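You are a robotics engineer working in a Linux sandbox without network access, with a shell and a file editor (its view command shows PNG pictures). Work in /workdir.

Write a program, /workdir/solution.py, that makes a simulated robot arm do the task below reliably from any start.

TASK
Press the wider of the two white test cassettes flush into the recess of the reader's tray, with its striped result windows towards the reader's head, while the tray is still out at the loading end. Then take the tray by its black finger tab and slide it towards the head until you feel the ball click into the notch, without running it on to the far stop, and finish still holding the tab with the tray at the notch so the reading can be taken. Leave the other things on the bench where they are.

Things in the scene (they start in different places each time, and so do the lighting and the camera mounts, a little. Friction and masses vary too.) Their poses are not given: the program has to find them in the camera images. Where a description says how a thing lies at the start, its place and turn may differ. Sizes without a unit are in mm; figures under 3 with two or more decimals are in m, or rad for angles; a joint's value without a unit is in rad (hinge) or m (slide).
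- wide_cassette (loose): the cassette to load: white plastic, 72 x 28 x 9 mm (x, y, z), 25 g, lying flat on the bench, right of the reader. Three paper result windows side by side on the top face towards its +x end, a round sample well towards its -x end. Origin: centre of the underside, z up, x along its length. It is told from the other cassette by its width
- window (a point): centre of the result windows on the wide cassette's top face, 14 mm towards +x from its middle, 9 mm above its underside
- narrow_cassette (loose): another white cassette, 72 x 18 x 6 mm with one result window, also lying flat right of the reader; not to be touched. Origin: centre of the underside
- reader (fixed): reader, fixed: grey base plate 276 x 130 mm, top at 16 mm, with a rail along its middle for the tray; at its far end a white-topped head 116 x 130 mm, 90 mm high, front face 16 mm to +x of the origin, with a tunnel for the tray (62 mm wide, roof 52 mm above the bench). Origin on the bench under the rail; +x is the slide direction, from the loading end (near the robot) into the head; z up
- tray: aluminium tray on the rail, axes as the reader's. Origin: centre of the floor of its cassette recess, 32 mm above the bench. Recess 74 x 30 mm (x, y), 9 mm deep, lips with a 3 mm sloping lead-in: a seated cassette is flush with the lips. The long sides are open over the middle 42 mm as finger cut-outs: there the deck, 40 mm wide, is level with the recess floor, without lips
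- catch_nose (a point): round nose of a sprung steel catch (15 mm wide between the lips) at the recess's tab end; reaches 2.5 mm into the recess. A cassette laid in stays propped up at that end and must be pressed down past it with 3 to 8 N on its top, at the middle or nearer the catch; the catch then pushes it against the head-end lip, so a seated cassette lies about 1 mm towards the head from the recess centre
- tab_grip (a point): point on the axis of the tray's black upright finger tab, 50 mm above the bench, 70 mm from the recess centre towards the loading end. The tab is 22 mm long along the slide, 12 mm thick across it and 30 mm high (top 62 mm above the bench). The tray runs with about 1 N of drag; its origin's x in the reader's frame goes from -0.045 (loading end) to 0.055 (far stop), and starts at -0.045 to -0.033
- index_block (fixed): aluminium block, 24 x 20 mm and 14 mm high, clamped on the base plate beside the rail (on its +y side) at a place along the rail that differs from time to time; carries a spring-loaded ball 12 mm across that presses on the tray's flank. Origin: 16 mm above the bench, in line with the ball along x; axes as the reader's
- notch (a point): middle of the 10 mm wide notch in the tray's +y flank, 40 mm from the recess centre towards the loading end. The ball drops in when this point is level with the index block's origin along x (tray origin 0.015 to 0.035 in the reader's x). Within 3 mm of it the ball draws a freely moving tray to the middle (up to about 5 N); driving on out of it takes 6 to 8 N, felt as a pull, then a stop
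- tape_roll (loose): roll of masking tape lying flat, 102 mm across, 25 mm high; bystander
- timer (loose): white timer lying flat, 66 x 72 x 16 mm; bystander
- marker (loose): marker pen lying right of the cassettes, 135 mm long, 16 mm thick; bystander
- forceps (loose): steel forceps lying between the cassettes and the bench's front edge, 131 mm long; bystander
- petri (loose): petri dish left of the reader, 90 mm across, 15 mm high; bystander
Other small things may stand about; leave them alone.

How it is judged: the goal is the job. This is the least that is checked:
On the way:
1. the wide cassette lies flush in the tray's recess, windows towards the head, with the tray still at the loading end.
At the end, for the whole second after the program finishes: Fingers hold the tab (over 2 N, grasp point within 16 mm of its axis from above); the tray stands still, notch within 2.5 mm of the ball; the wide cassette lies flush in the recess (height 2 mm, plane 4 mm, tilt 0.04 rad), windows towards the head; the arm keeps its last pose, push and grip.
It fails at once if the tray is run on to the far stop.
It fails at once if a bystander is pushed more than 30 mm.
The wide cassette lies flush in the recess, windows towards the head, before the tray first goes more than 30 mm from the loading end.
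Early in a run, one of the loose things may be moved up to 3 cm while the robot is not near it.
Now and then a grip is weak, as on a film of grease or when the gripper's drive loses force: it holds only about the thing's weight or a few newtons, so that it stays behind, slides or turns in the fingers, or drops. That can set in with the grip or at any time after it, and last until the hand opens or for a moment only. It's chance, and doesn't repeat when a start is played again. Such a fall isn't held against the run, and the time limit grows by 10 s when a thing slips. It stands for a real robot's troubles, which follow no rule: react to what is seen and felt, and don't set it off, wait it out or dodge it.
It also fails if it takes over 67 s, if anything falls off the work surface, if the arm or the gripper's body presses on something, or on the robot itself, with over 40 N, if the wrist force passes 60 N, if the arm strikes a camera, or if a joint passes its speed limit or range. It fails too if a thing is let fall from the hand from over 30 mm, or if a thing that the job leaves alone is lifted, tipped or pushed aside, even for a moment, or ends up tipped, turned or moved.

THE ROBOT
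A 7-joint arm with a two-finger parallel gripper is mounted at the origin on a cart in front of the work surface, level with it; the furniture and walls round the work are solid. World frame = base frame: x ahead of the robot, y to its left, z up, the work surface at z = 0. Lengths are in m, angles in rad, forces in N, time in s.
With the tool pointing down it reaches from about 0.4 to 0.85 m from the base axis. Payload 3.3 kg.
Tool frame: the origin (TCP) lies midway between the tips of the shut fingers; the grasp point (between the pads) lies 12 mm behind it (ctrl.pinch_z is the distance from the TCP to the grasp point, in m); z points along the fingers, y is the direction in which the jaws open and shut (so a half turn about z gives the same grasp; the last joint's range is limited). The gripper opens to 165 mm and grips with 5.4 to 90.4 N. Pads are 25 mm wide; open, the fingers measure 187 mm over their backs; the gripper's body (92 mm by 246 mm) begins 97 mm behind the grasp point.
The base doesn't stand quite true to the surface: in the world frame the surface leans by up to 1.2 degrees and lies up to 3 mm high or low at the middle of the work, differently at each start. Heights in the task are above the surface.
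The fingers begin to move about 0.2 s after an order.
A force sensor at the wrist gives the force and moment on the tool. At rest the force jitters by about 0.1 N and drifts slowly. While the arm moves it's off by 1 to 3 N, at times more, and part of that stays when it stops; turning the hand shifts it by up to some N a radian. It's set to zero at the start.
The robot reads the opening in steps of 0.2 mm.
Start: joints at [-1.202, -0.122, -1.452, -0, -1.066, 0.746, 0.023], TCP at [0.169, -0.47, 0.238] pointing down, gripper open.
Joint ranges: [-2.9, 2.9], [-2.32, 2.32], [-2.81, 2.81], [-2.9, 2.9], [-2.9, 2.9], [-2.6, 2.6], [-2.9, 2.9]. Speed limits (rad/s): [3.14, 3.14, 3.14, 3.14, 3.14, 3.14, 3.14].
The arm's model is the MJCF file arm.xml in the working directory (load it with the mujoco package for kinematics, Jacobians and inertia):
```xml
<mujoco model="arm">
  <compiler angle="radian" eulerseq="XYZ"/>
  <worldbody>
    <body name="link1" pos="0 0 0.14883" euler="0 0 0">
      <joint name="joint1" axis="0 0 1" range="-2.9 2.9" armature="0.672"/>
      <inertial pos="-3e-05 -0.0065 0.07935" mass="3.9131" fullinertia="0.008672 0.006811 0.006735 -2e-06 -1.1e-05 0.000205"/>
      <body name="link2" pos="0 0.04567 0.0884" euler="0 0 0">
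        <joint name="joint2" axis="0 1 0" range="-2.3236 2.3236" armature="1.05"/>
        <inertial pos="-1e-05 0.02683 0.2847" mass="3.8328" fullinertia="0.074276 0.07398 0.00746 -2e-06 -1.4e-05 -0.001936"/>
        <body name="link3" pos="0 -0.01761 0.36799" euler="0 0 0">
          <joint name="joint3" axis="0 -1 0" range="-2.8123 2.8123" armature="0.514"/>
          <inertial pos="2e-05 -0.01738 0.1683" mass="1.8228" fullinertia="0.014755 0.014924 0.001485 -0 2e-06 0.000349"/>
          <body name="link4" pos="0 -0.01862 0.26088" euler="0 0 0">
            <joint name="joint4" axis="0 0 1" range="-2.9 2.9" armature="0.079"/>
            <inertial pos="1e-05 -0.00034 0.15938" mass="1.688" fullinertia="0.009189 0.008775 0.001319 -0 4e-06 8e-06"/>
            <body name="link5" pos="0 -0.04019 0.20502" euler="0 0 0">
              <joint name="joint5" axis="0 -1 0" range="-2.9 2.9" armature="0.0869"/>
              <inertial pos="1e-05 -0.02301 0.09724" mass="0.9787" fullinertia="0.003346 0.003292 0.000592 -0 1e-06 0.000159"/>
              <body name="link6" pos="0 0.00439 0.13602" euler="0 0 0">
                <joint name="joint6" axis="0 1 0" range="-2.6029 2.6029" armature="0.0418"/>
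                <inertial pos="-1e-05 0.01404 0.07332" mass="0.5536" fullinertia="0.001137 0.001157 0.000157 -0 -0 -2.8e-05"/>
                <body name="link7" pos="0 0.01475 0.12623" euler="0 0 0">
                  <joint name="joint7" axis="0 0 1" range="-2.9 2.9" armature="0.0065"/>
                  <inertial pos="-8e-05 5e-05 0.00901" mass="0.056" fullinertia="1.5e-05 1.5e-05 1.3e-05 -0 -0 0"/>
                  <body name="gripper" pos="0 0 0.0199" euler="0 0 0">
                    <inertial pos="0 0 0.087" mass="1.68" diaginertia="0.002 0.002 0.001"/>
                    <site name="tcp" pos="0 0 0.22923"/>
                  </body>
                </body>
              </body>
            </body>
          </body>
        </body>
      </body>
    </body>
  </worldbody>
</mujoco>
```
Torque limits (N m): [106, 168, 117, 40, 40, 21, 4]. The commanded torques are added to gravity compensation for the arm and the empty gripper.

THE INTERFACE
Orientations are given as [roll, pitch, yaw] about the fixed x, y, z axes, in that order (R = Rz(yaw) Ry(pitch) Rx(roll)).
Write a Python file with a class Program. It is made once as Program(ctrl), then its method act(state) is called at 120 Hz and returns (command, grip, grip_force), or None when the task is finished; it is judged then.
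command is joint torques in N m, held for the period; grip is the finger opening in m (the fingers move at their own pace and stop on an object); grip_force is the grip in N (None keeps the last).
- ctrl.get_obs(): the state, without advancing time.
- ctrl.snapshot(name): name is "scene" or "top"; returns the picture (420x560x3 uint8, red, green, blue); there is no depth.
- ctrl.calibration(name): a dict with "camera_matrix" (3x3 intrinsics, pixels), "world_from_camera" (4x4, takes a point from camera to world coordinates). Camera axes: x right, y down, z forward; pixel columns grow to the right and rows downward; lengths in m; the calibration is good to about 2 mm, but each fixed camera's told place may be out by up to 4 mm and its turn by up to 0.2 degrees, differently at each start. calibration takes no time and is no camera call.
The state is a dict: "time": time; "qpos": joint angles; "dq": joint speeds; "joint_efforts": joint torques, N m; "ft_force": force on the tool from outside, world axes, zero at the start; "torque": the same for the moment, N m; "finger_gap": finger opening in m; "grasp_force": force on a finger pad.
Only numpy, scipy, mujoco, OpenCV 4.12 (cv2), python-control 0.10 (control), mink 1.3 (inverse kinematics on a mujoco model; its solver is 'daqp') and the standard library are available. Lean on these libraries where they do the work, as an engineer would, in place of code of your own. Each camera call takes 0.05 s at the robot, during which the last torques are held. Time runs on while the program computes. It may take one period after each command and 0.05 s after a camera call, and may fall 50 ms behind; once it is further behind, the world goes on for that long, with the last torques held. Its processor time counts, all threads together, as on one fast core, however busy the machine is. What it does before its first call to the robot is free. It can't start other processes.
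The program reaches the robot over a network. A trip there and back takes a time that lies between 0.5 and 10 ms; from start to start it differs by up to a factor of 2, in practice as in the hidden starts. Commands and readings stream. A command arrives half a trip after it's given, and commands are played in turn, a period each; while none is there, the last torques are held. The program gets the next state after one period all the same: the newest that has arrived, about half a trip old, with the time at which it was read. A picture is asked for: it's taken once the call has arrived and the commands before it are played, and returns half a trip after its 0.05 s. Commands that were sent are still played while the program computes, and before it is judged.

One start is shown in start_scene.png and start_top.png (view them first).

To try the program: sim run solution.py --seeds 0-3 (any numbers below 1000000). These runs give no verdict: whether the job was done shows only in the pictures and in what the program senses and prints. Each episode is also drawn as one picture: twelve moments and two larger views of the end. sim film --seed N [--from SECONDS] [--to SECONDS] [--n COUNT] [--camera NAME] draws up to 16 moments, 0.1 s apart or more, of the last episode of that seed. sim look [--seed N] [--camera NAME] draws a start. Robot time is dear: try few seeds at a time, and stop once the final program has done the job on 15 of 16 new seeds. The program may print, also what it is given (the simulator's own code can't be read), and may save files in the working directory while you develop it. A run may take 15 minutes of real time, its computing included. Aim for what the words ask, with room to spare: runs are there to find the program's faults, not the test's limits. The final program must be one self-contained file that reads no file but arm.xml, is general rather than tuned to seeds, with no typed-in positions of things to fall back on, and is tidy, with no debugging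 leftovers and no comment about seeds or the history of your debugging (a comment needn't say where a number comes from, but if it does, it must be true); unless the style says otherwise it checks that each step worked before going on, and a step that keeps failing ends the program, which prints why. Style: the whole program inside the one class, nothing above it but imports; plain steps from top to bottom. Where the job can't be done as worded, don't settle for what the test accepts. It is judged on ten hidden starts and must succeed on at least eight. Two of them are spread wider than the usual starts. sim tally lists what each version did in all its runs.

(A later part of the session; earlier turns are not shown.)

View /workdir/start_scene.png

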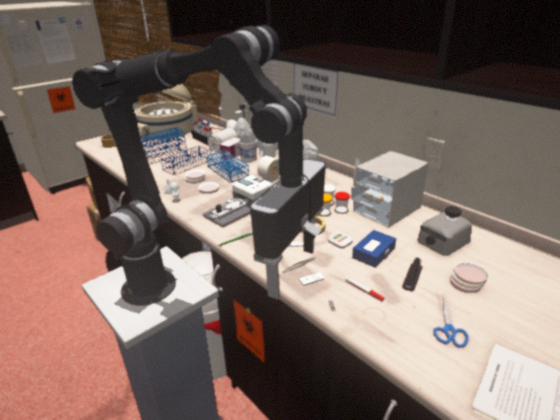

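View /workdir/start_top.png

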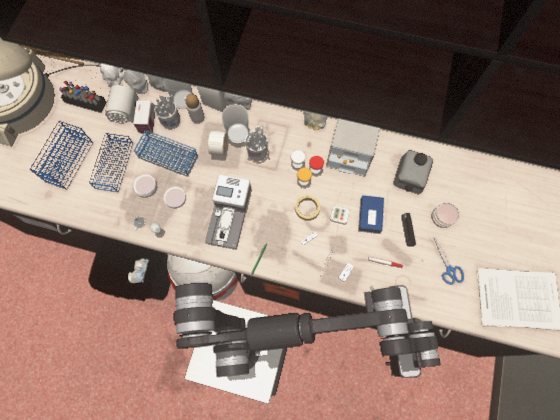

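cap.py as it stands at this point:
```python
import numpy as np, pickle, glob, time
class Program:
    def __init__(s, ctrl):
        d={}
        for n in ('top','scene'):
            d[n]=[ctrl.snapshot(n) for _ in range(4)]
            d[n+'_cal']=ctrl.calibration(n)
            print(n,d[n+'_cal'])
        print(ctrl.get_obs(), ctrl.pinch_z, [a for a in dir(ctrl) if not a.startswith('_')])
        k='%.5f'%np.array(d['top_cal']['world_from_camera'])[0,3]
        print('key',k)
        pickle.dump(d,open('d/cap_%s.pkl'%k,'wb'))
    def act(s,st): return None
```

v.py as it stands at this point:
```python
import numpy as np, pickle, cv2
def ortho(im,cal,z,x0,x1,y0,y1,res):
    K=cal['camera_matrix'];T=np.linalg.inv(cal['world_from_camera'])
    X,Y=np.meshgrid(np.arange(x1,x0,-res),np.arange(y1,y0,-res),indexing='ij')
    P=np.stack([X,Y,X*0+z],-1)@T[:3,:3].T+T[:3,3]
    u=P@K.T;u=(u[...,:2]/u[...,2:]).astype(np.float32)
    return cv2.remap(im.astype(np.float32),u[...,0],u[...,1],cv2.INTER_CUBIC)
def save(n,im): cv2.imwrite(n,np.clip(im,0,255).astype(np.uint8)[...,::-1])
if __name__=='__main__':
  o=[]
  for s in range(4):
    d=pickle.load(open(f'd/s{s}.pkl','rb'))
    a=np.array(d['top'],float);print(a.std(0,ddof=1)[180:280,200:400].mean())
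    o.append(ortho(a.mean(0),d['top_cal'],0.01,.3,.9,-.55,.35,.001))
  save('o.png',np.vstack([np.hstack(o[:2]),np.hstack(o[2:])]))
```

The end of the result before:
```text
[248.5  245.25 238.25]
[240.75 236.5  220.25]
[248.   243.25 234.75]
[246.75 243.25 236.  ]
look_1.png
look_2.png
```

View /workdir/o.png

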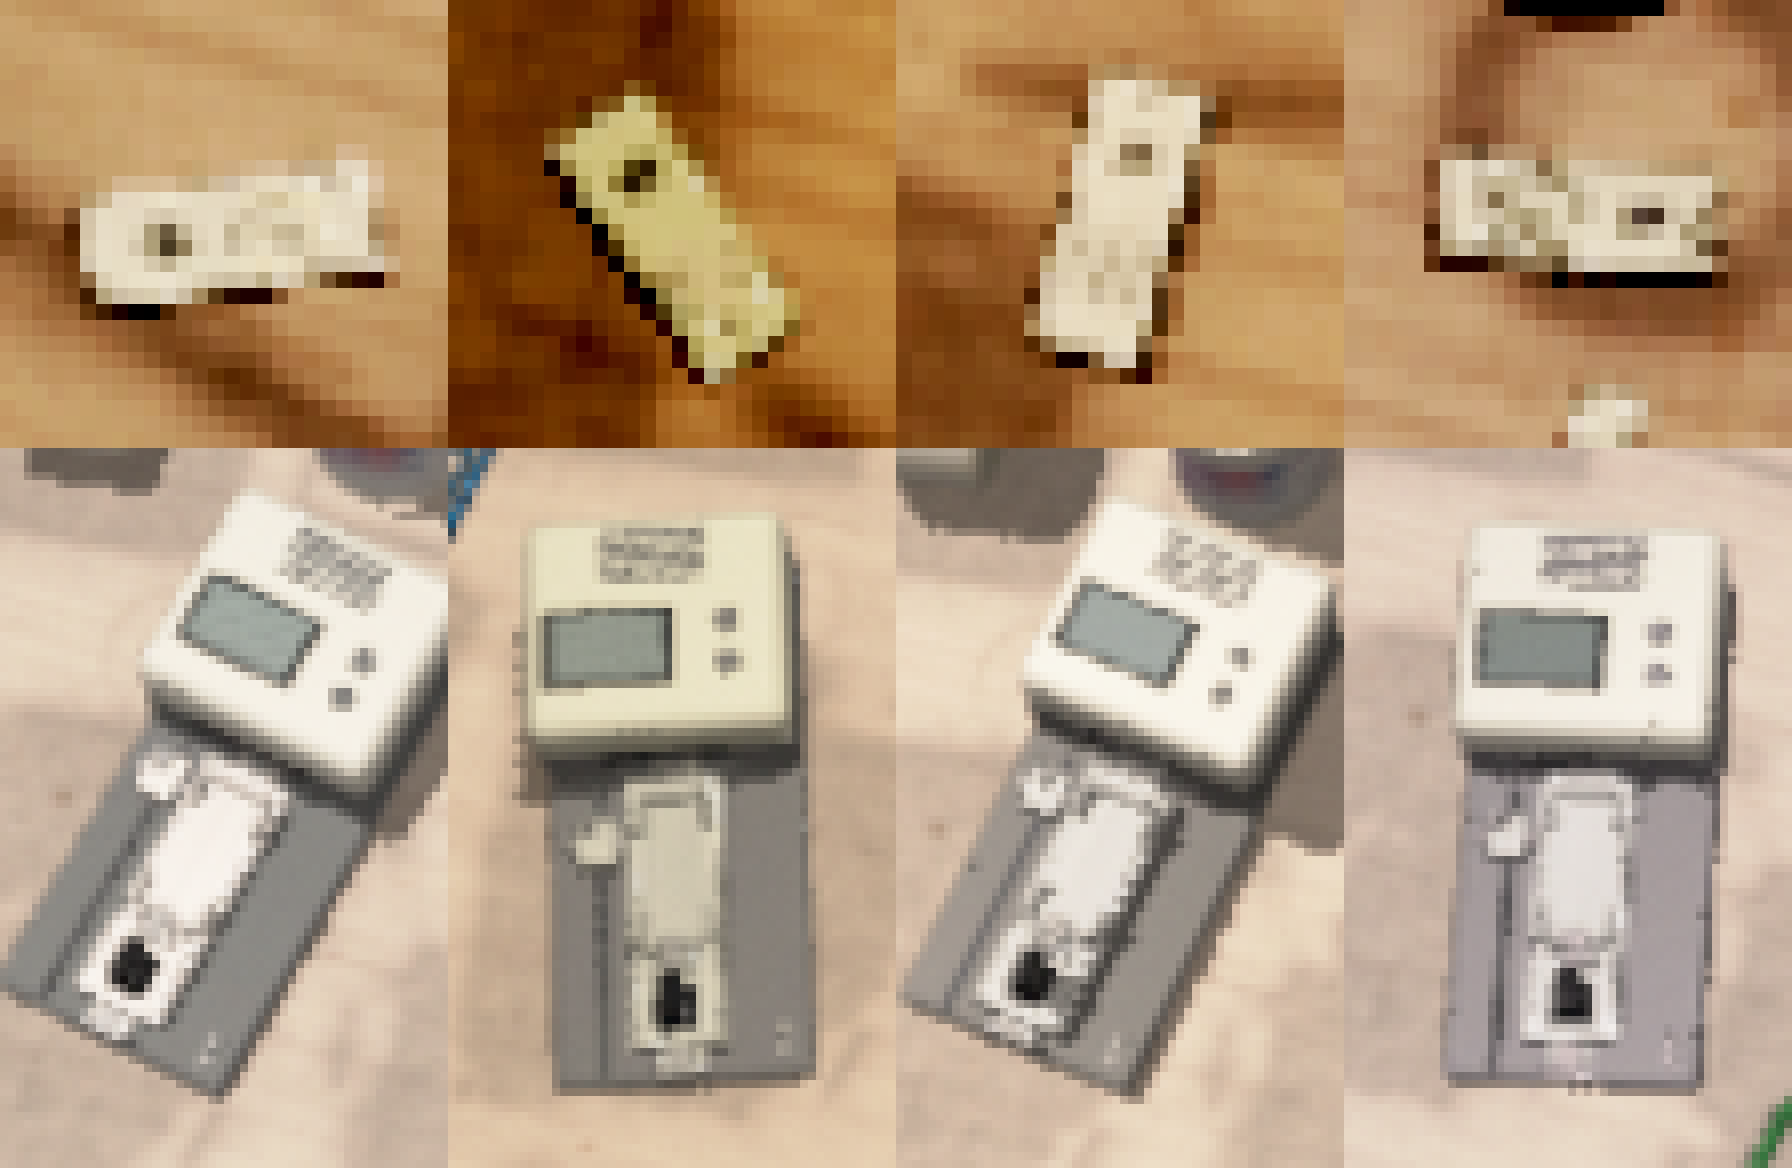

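```bash
cd /workdir; cat > cap.py <<'E'
import numpy as np, pickle
class Program:
    def __init__(s, ctrl):
        d={'top':[ctrl.snapshot('top') for _ in range(2)],'top_cal':ctrl.calibration('top')}
        k='%.6f'%np.array(d['top_cal']['world_from_camera'])[0,3]
        print('key',k)
        pickle.dump(d,open('d/cap_%s.pkl'%k,'wb'))
    def act(s,st): return None
E
sim run cap.py --seeds 4-23 | awk '/^seed/{s=$2;sub(":","",s)} /key/{print "mv d/cap_"$2".pkl d/s"s".pkl"}' | sh; ls d
cat > ident.py <<'E'
import numpy as np, pickle, mujoco
class Program:
    def __init__(s, ctrl):
        s.m=mujoco.MjModel.from_xml_path('arm.xml');s.d=mujoco.MjData(s.m);s.c=ctrl
        s.g=s.run();s.log=[];s.pics=[]
    def act(s,st):
        s.st=st
        return next(s.g,None)
    def run(s):
        q0=s.st['qpos'].copy();M=np.zeros((7,7))
        for dq,T,g in [([1.4,0,0,0,0,0,1.5],2,.0),([0]*7,.5,0),([.1,-.1,.1,.15,.15,-.15,.3],1.5,.04),([-.1,.1,-.1,-.15,-.15,.15,-.3],1.5,.04),([0]*7,.5,0.04)]:
            dq=np.array(dq,float);n=int(T*120)
            for i in range(n):
                u=(i+1)/n;q=q0+dq*(10*u**3-15*u**4+6*u**5);v=dq*30*u*u*(1-u)**2/T;a=dq*60*u*(1-u)*(1-2*u)/T/T
                st=s.st;s.d.qpos[:]=st['qpos'];s.d.qvel[:]=0;mujoco.mj_forward(s.m,s.d);G=s.d.qfrc_bias.copy()
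                acc=a+225*(q-st['qpos'])+26*(v-st['dq']);tau=np.zeros(7);mujoco.mj_mulM(s.m,s.d,tau,acc)
                s.log.append(np.r_[st['time'],q,st['qpos'],st['dq'],tau,st['joint_efforts']-G,st['ft_force'],st['finger_gap'],st['grasp_force'],v,a])
                yield tau,g,30
            q0=q
            if not dq.any(): s.pics.append([s.c.snapshot('scene'),s.c.snapshot('top')])
        pickle.dump((np.array(s.log),s.pics),open('d/id.pkl','wb'))
E
sim run ident.py --seeds 0; python3 -c "import matplotlib; print(matplotlib.__version__)"; python3 -c "import mujoco;print(mujoco.__version__)"
```

```text
s0.pkl
s1.pkl
s10.pkl
s11.pkl
s12.pkl
s13.pkl
s14.pkl
s15.pkl
s16.pkl
s17.pkl
s18.pkl
s19.pkl
s2.pkl
s20.pkl
s21.pkl
s22.pkl
s23.pkl
s3.pkl
s4.pkl
s5.pkl
s6.pkl
s7.pkl
s8.pkl
s9.pkl
seed 0: ran (7.53 s)
  peaks (forces smoothed over 0.04 s; joint_speed as a share of its limit): {'wrist_N': 7.47, 'joint_speed': 0.42}
seed 0 drawn, picture: /workdir/pics/film_25_0.png
1 run
3.11.2
3.10.0
```

```bash
cd /workdir; cat > p.py <<'E'
import pickle,numpy as np,matplotlib.pyplot as plt,cv2
from v import *
L,p=pickle.load(open('d/id.pkl','rb'));t=L[:,0]
f,a=plt.subplots(8,3,figsize=(20,18))
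for j in range(7):
    a[j,0].plot(t,(L[:,1+j]-L[:,8+j])*1e3);a[j,1].plot(t,L[:,15+j],t,L[:,41+j]);a[j,2].plot(t,L[:,29+j],t,L[:,22+j])
a[7,0].plot(t,L[:,36:39]);a[7,1].plot(t,L[:,39]);a[7,2].plot(t,L[:,40])
for x in a.flat:x.grid()
plt.tight_layout();plt.savefig('p.png',dpi=90)
print(np.unique(np.diff(t).round(4),return_counts=True), L[-30:,8:15].std(0))
save('o.png',np.vstack([np.hstack([cv2.resize(i[80:290,130:410],None,fx=3,fy=3,interpolation=cv2.INTER_CUBIC) for i in q]) for q in p]))
o=[]
for s in range(4,24):
    d=pickle.load(open(f'd/s{s}.pkl','rb'))
    o.append(ortho(np.mean(d['top'],0),d['top_cal'],0.01,.25,.85,-.55,.45,.002))
save('o2.png',np.vstack([np.hstack(o[i:i+4]) for i in range(0,20,4)]))
E
python3 p.py
```

View /workdir/p.png

View /workdir/o.png

View /workdir/o2.png

View /workdir/pics/film_25_0.png

```text
(array([0.0083, 0.0084, 0.125 ]), array([479, 239,   1])) [9.19614884e-05 4.40119003e-06 4.65124384e-06 6.73334714e-06
 4.38861858e-06 5.53126306e-06 3.97015739e-04]
```

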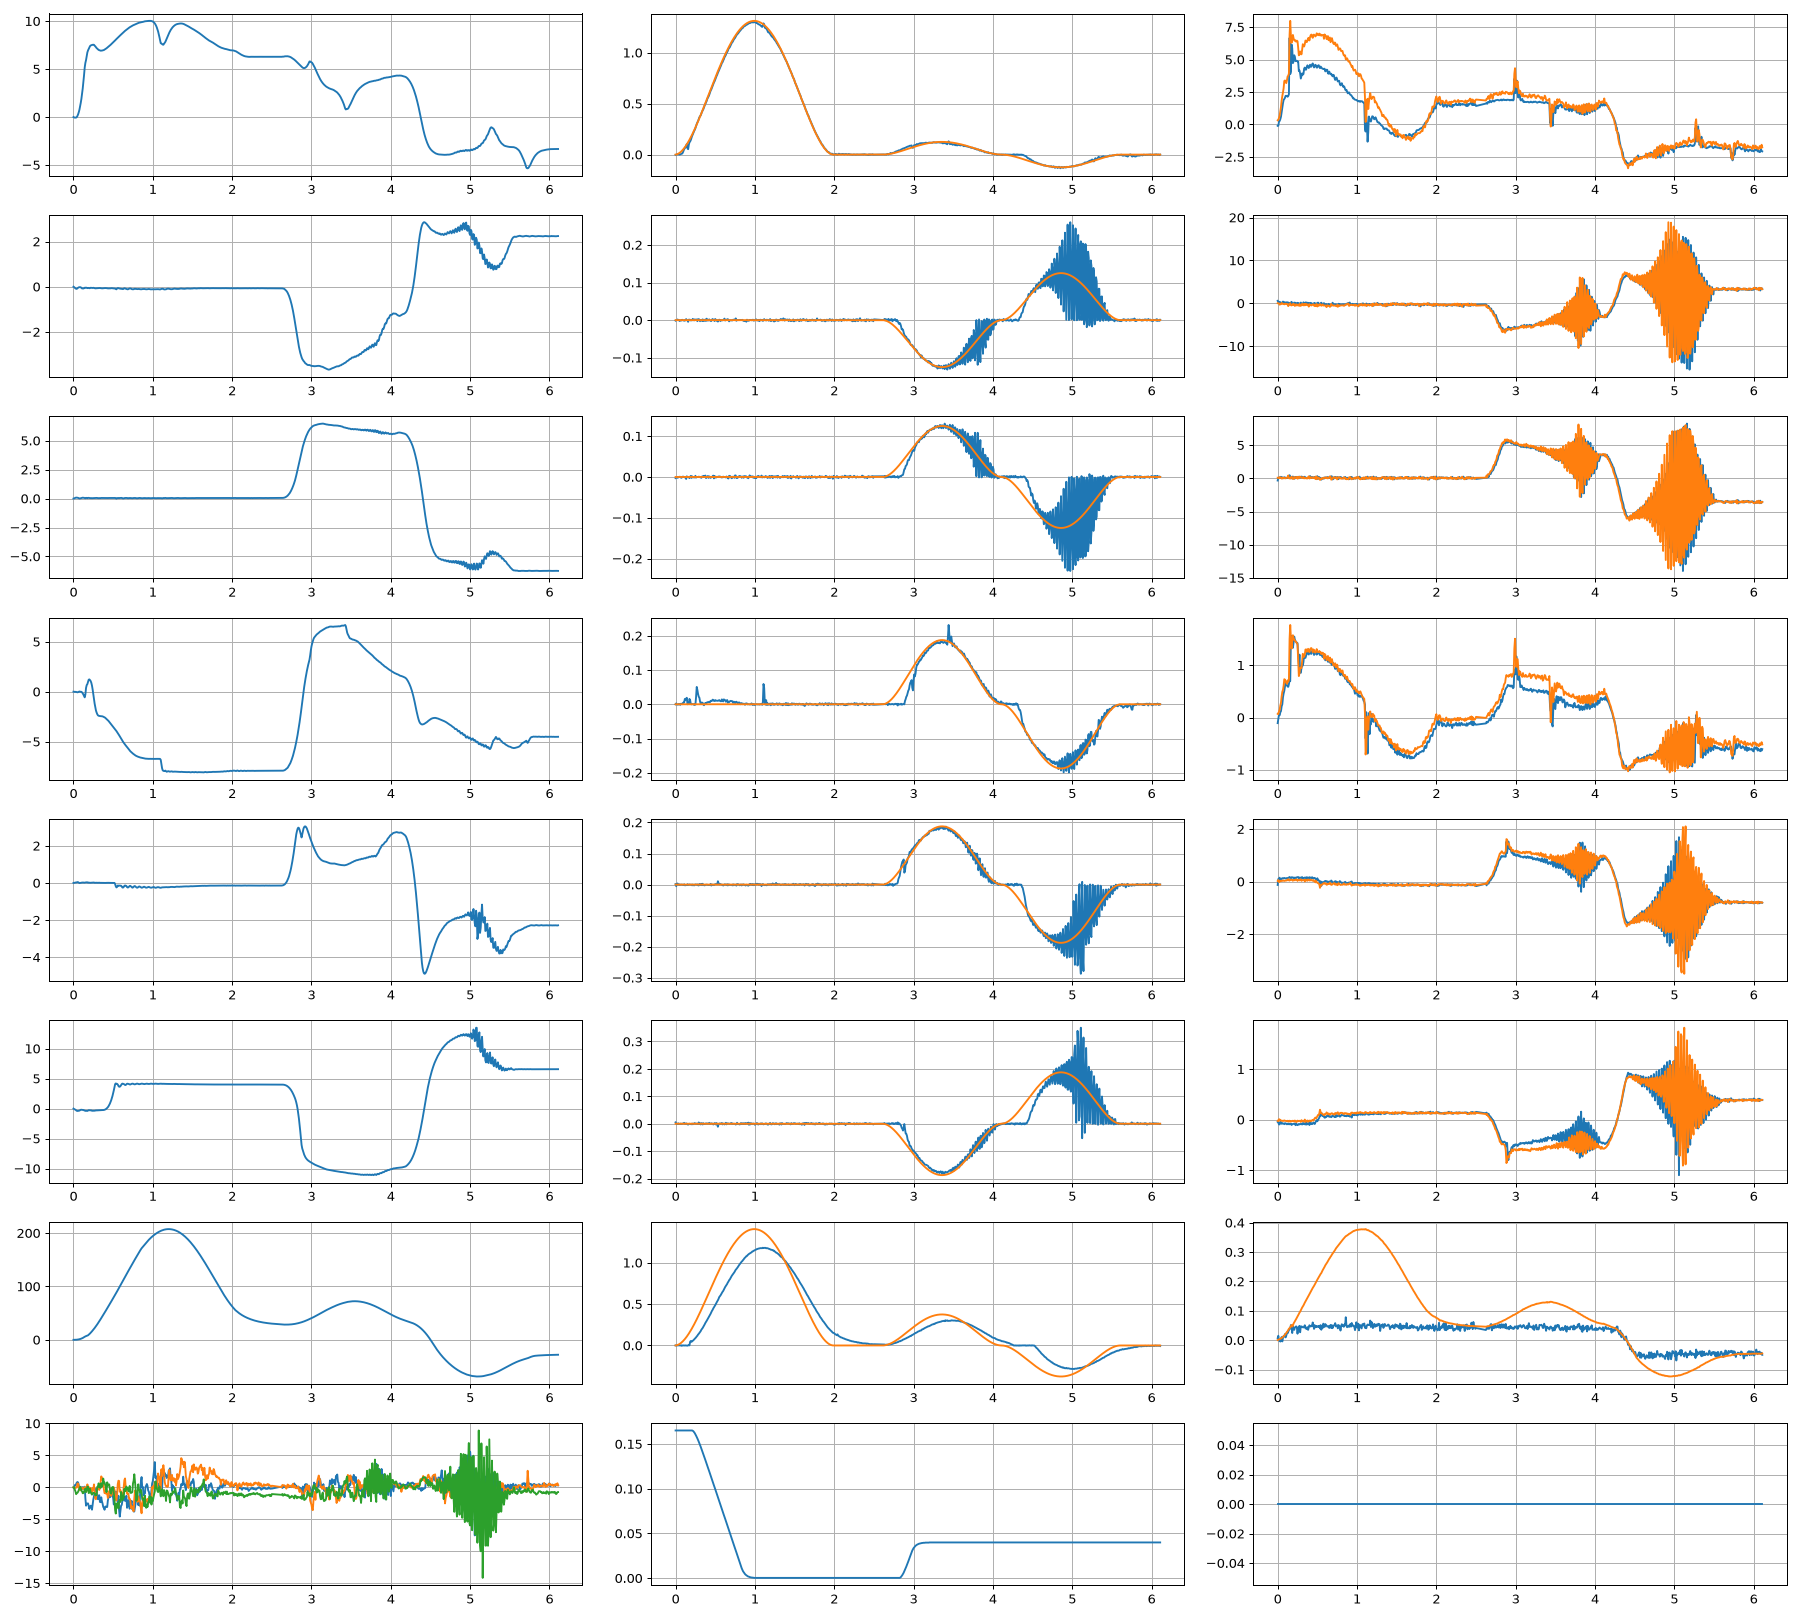

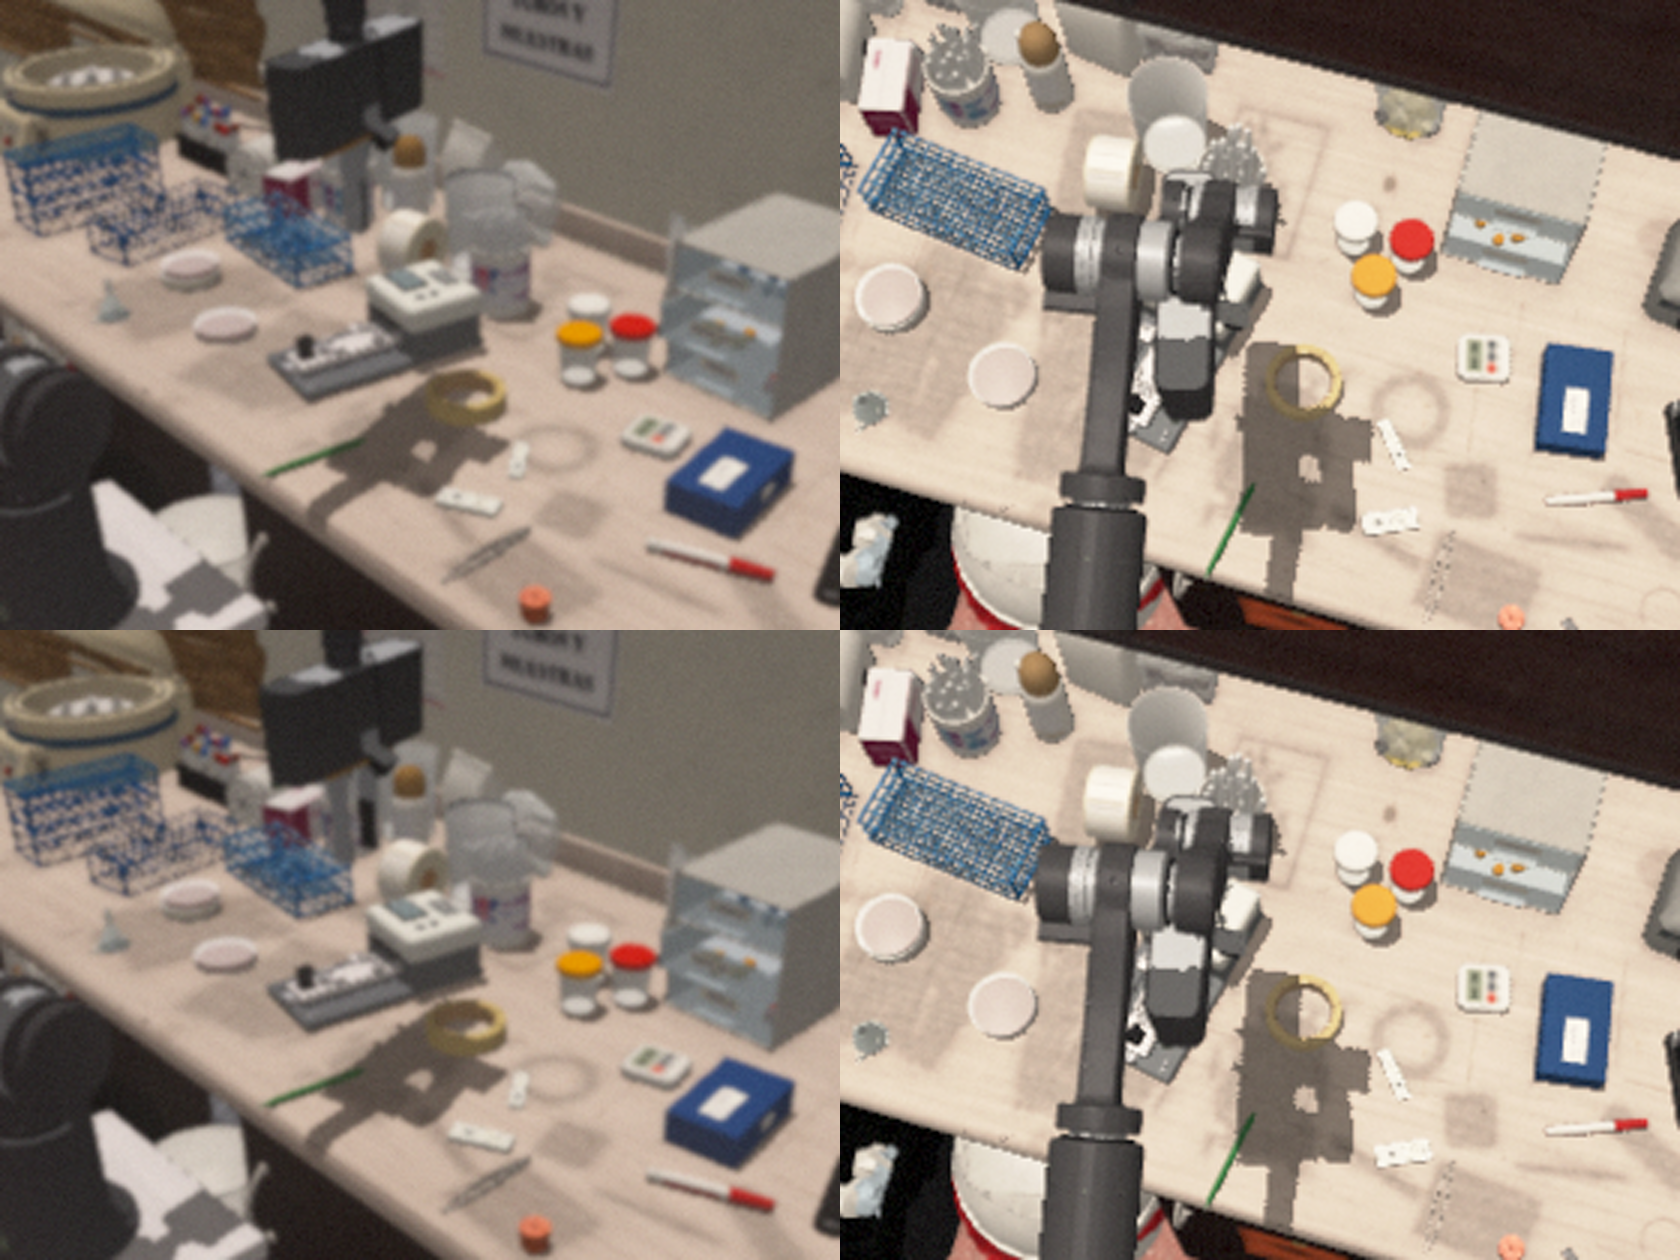

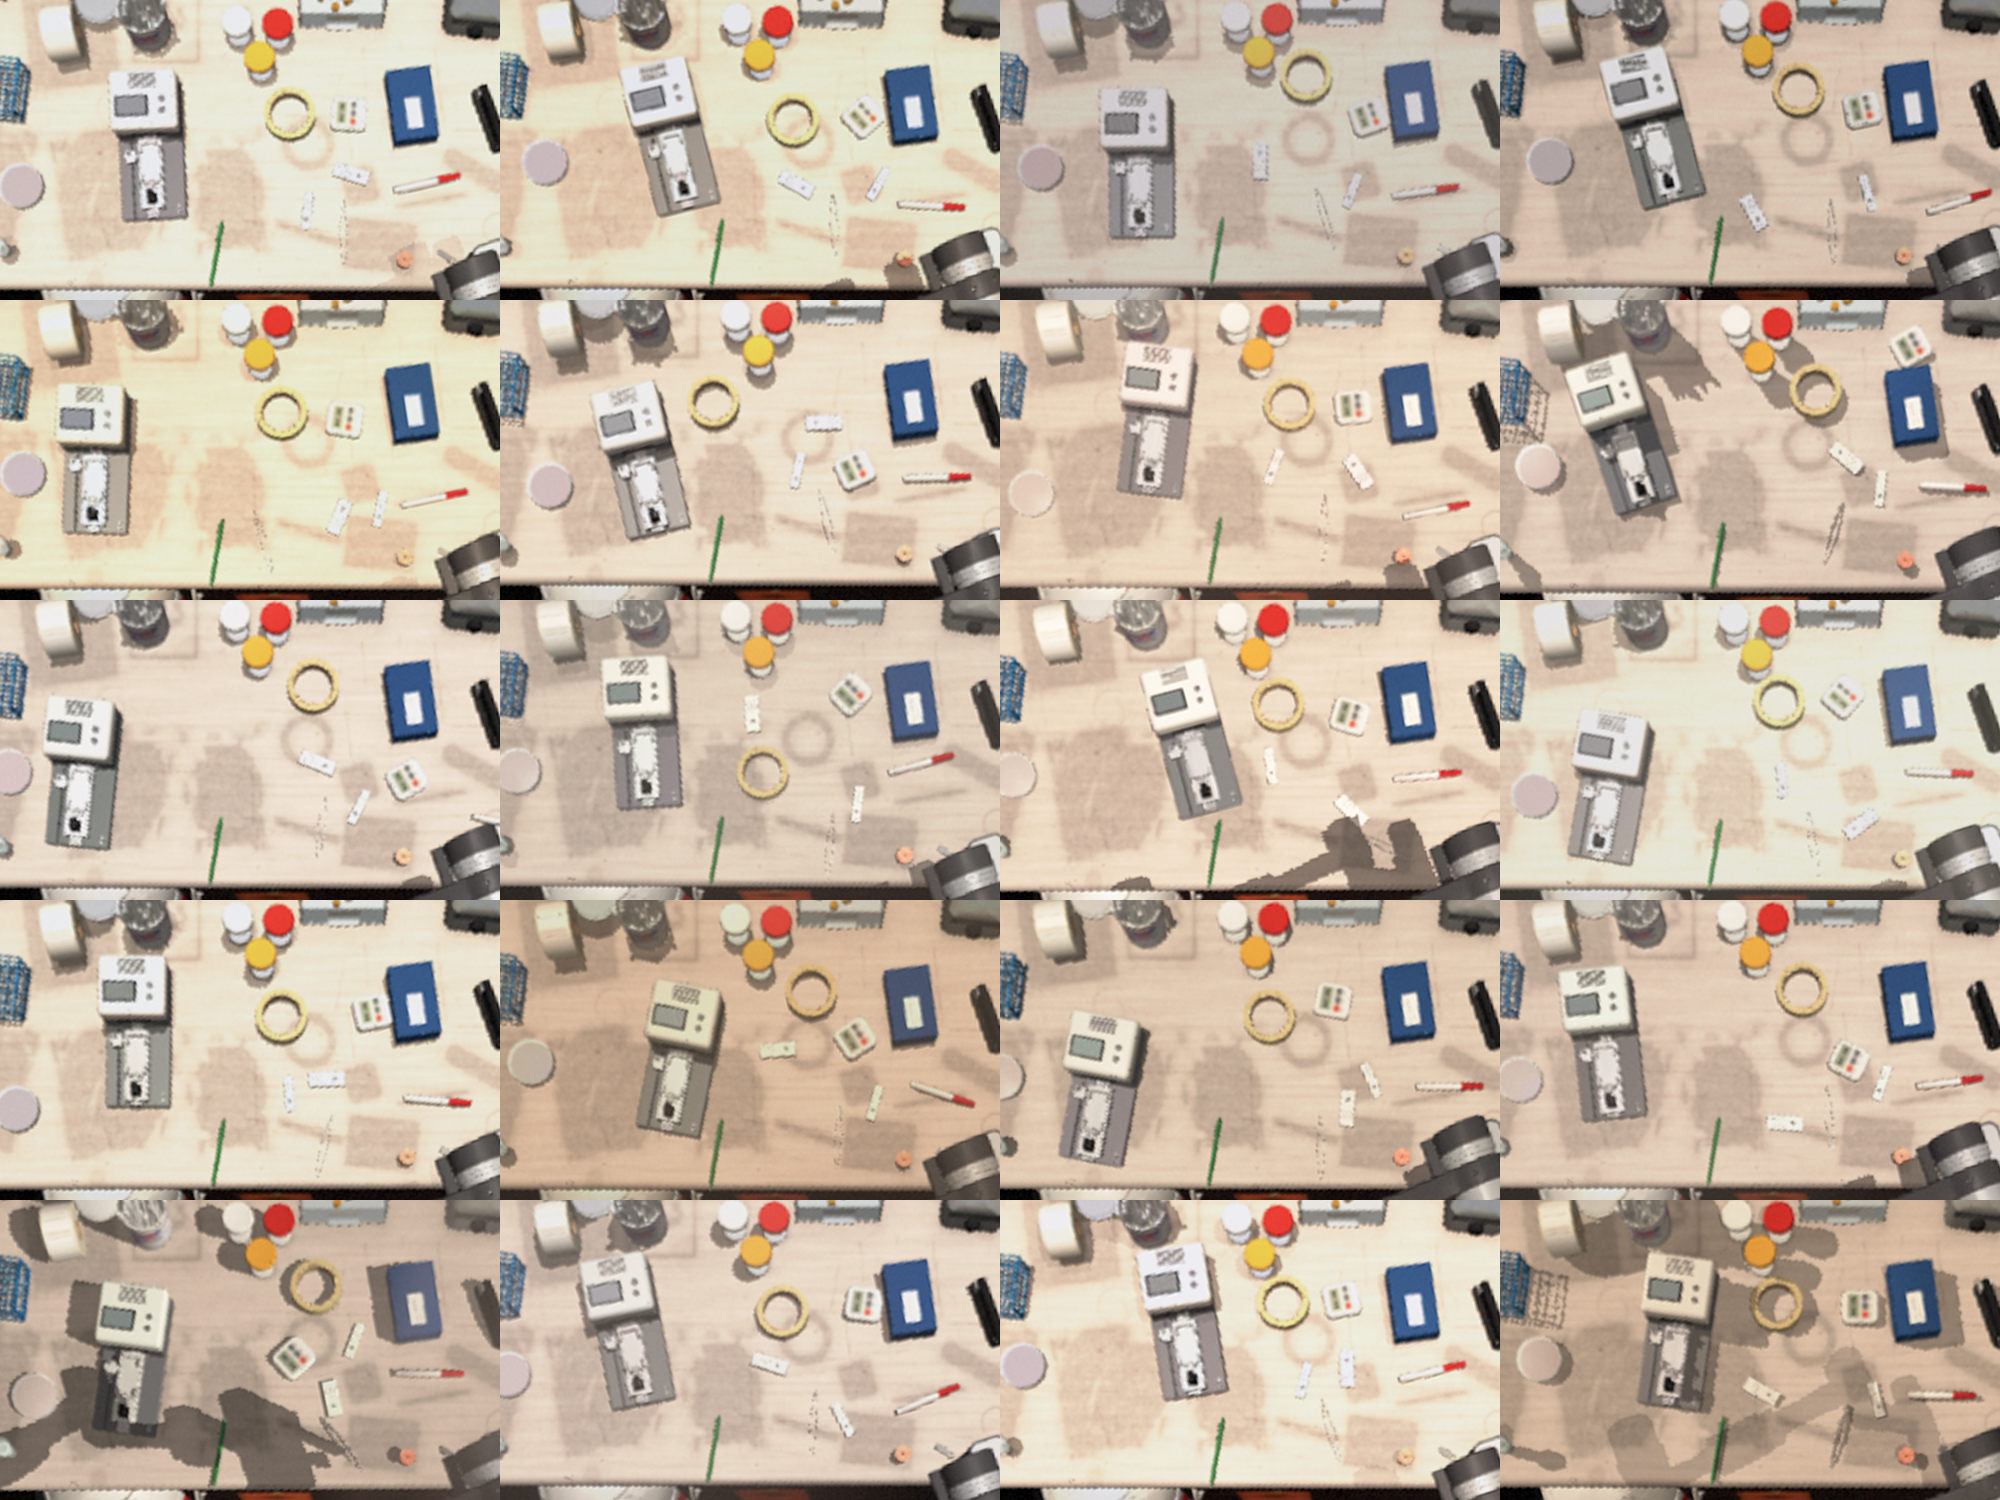

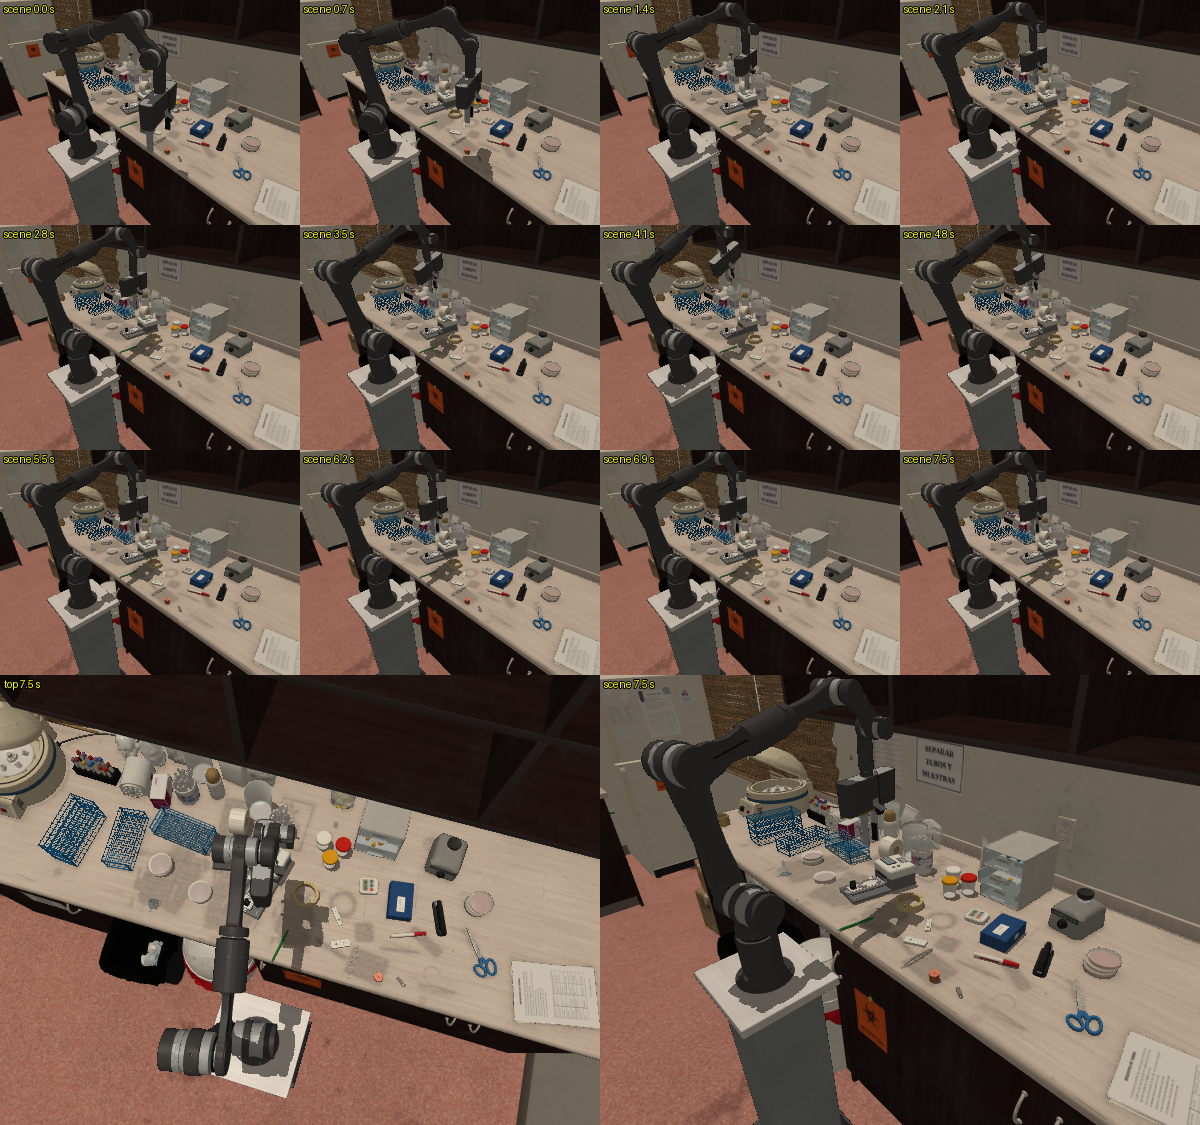

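```bash
cd /workdir; cat > p2.py <<'E'
import pickle,numpy as np,mujoco
np.set_printoptions(precision=3,suppress=True,linewidth=150)
L,p=pickle.load(open('d/id.pkl','rb'));t=L[:,0]
m=mujoco.MjModel.from_xml_path('arm.xml');d=mujoco.MjData(m)
for a,b in((4.6,5.0),(3.5,3.85)):
  w=(t>a)&(t<b);n=w.sum();h=np.hanning(n)[:,None]
  F=lambda x:np.fft.rfft((x[w]-x[w].mean(0))*h,1200,axis=0)
  V=F(L[:,15:22]-L[:,41:48]);T=F(L[:,22:29]);E=F(L[:,29:36]);Q=F(L[:,8:15]-L[:,1:8]);k=100+abs(V[100:,1]).argmax();print(k/10)
  for nm,X in(('v',V),('tau',T),('eff',E),('q*w',Q*k/10*6.283)):print(nm,abs(X[k])/n*4,np.degrees(np.angle(X[k]/T[k,1])))
d.qpos[:]=L[-1,8:15];mujoco.mj_forward(m,d);M=np.zeros((7,7))
for i in range(7):mujoco.mj_mulM(m,d,M[i],np.eye(7)[i])
print(M)
R=[]
for r in L:
    d.qpos[:]=r[8:15];d.qvel[:]=0;mujoco.mj_forward(m,d);G=d.qfrc_bias.copy();d.qvel[:]=r[41:48];d.qacc[:]=r[48:55];mujoco.mj_inverse(m,d);R.append(r[22:29]-d.qfrc_inverse+G)
R=np.array(R);print(G)
for j in range(7):
    v=L[:,41+j] if j<6 else L[:,21];w=abs(v)>.07
    print(j,np.linalg.lstsq(np.c_[np.sign(v),v,v*0+1][w],R[w,j],rcond=None)[0],R[w&(v>0)&(t>2.6),j].mean(),R[w&(v<0),j].mean())
d.qpos[:]=L[0,8:15];mujoco.mj_forward(m,d);print(d.site_xmat.reshape(3,3),d.site_xpos)
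E
python3 p2.py
```

```text
30.4
v [0.004 0.06  0.055 0.009 0.026 0.03  0.   ] [ -64.95   176.394    8.84  -157.012   83.414  -51.883  134.348]
tau [0.271 7.611 4.993 0.141 0.655 0.229 0.   ] [ 117.047   -0.    -173.146   32.582 -144.877   69.155  -19.355]
eff [0.236 5.654 3.592 0.068 0.744 0.364 0.002] [-137.228  113.31   -37.509  134.582    4.032 -154.355  151.813]
q*w [0.003 0.015 0.019 0.006 0.004 0.012 0.001] [ -17.74   -59.255 -119.084  141.956    5.469  -75.834  -22.635]
31.4
v [0.001 0.03  0.027 0.001 0.011 0.011 0.   ] [ 18.779 176.479   7.884 109.192  75.285 -50.937  48.357]
tau [0.114 3.928 2.578 0.01  0.36  0.116 0.   ] [-174.071   -0.    -174.374  -88.834 -154.624   48.19    -5.841]
eff [0.086 3.128 1.97  0.023 0.403 0.188 0.001] [-111.876  110.293  -42.044   75.205   -5.845 -165.656  -52.737]
q*w [0.001 0.007 0.009 0.    0.002 0.006 0.   ] [ -11.432  -57.64  -117.292 -154.901    4.756  -78.494 -100.937]
[[ 1.785 -0.07   0.004  0.394  0.01  -0.005 -0.001]
 [-0.07   3.43  -1.245  0.058 -0.004 -0.066  0.   ]
 [ 0.004 -1.245  1.927 -0.053  0.286 -0.095 -0.   ]
 [ 0.394  0.058 -0.053  0.322 -0.004 -0.002 -0.   ]
 [ 0.01  -0.004  0.286 -0.004  0.329 -0.143 -0.   ]
 [-0.005 -0.066 -0.095 -0.002 -0.143  0.14   0.   ]
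 [-0.001  0.    -0.    -0.    -0.     0.     0.008]]
[  0.    -22.631  26.928  -1.01    2.764  -0.042  -0.   ]
0 [1.891 1.532 0.081] 1.9540756708901734 -1.9705925772498745
1 [ 2.652 12.925 -0.409] 3.6044555670919074 -4.422365752832946
2 [3.239 7.237 0.193] 4.194243031446053 -3.8085098383941585
3 [0.579 0.569 0.007] 0.6678223833178755 -0.6546968251497468
4 [ 1.085 -0.506 -0.005] 1.007904666608366 -1.0170935036407585
5 [0.558 0.146 0.001] 0.5800157845017202 -0.5784688053843762
6 [ 0.042  0.288 -0.001] 0.10250849315764185 -0.10275443293947019
[[-0.342  0.94  -0.001]
 [ 0.94   0.342  0.008]
 [ 0.008  0.002 -1.   ]] [[ 0.17  -0.468  0.236]]
```

```bash
cd /workdir; cat > v3.py <<'E'
from v import *
o=[]
for s in [1,4,6,11,14,15,17,20,23]:
    d=pickle.load(open(f'd/s{s}.pkl','rb'))
    a=np.log(ortho(np.mean(d['top'],0),d['top_cal'],0.01,.36,.62,-.36,-0.0,.0012).clip(0)+8)
    ch=a[...,2]-.5*(a[...,0]+a[...,1]);b=a[...,2]
    g=lambda x:np.dstack([x]*3)
    o.append(np.hstack([np.exp(a)-8,g(100+(ch-np.median(ch))*900),g(100+(b-np.median(b))*500)]))
o.append(o[0]*0)
save('o.png',np.vstack([np.hstack(o[i:i+2]) for i in range(0,10,2)]))
E
python3 v3.py
```

View /workdir/o.png

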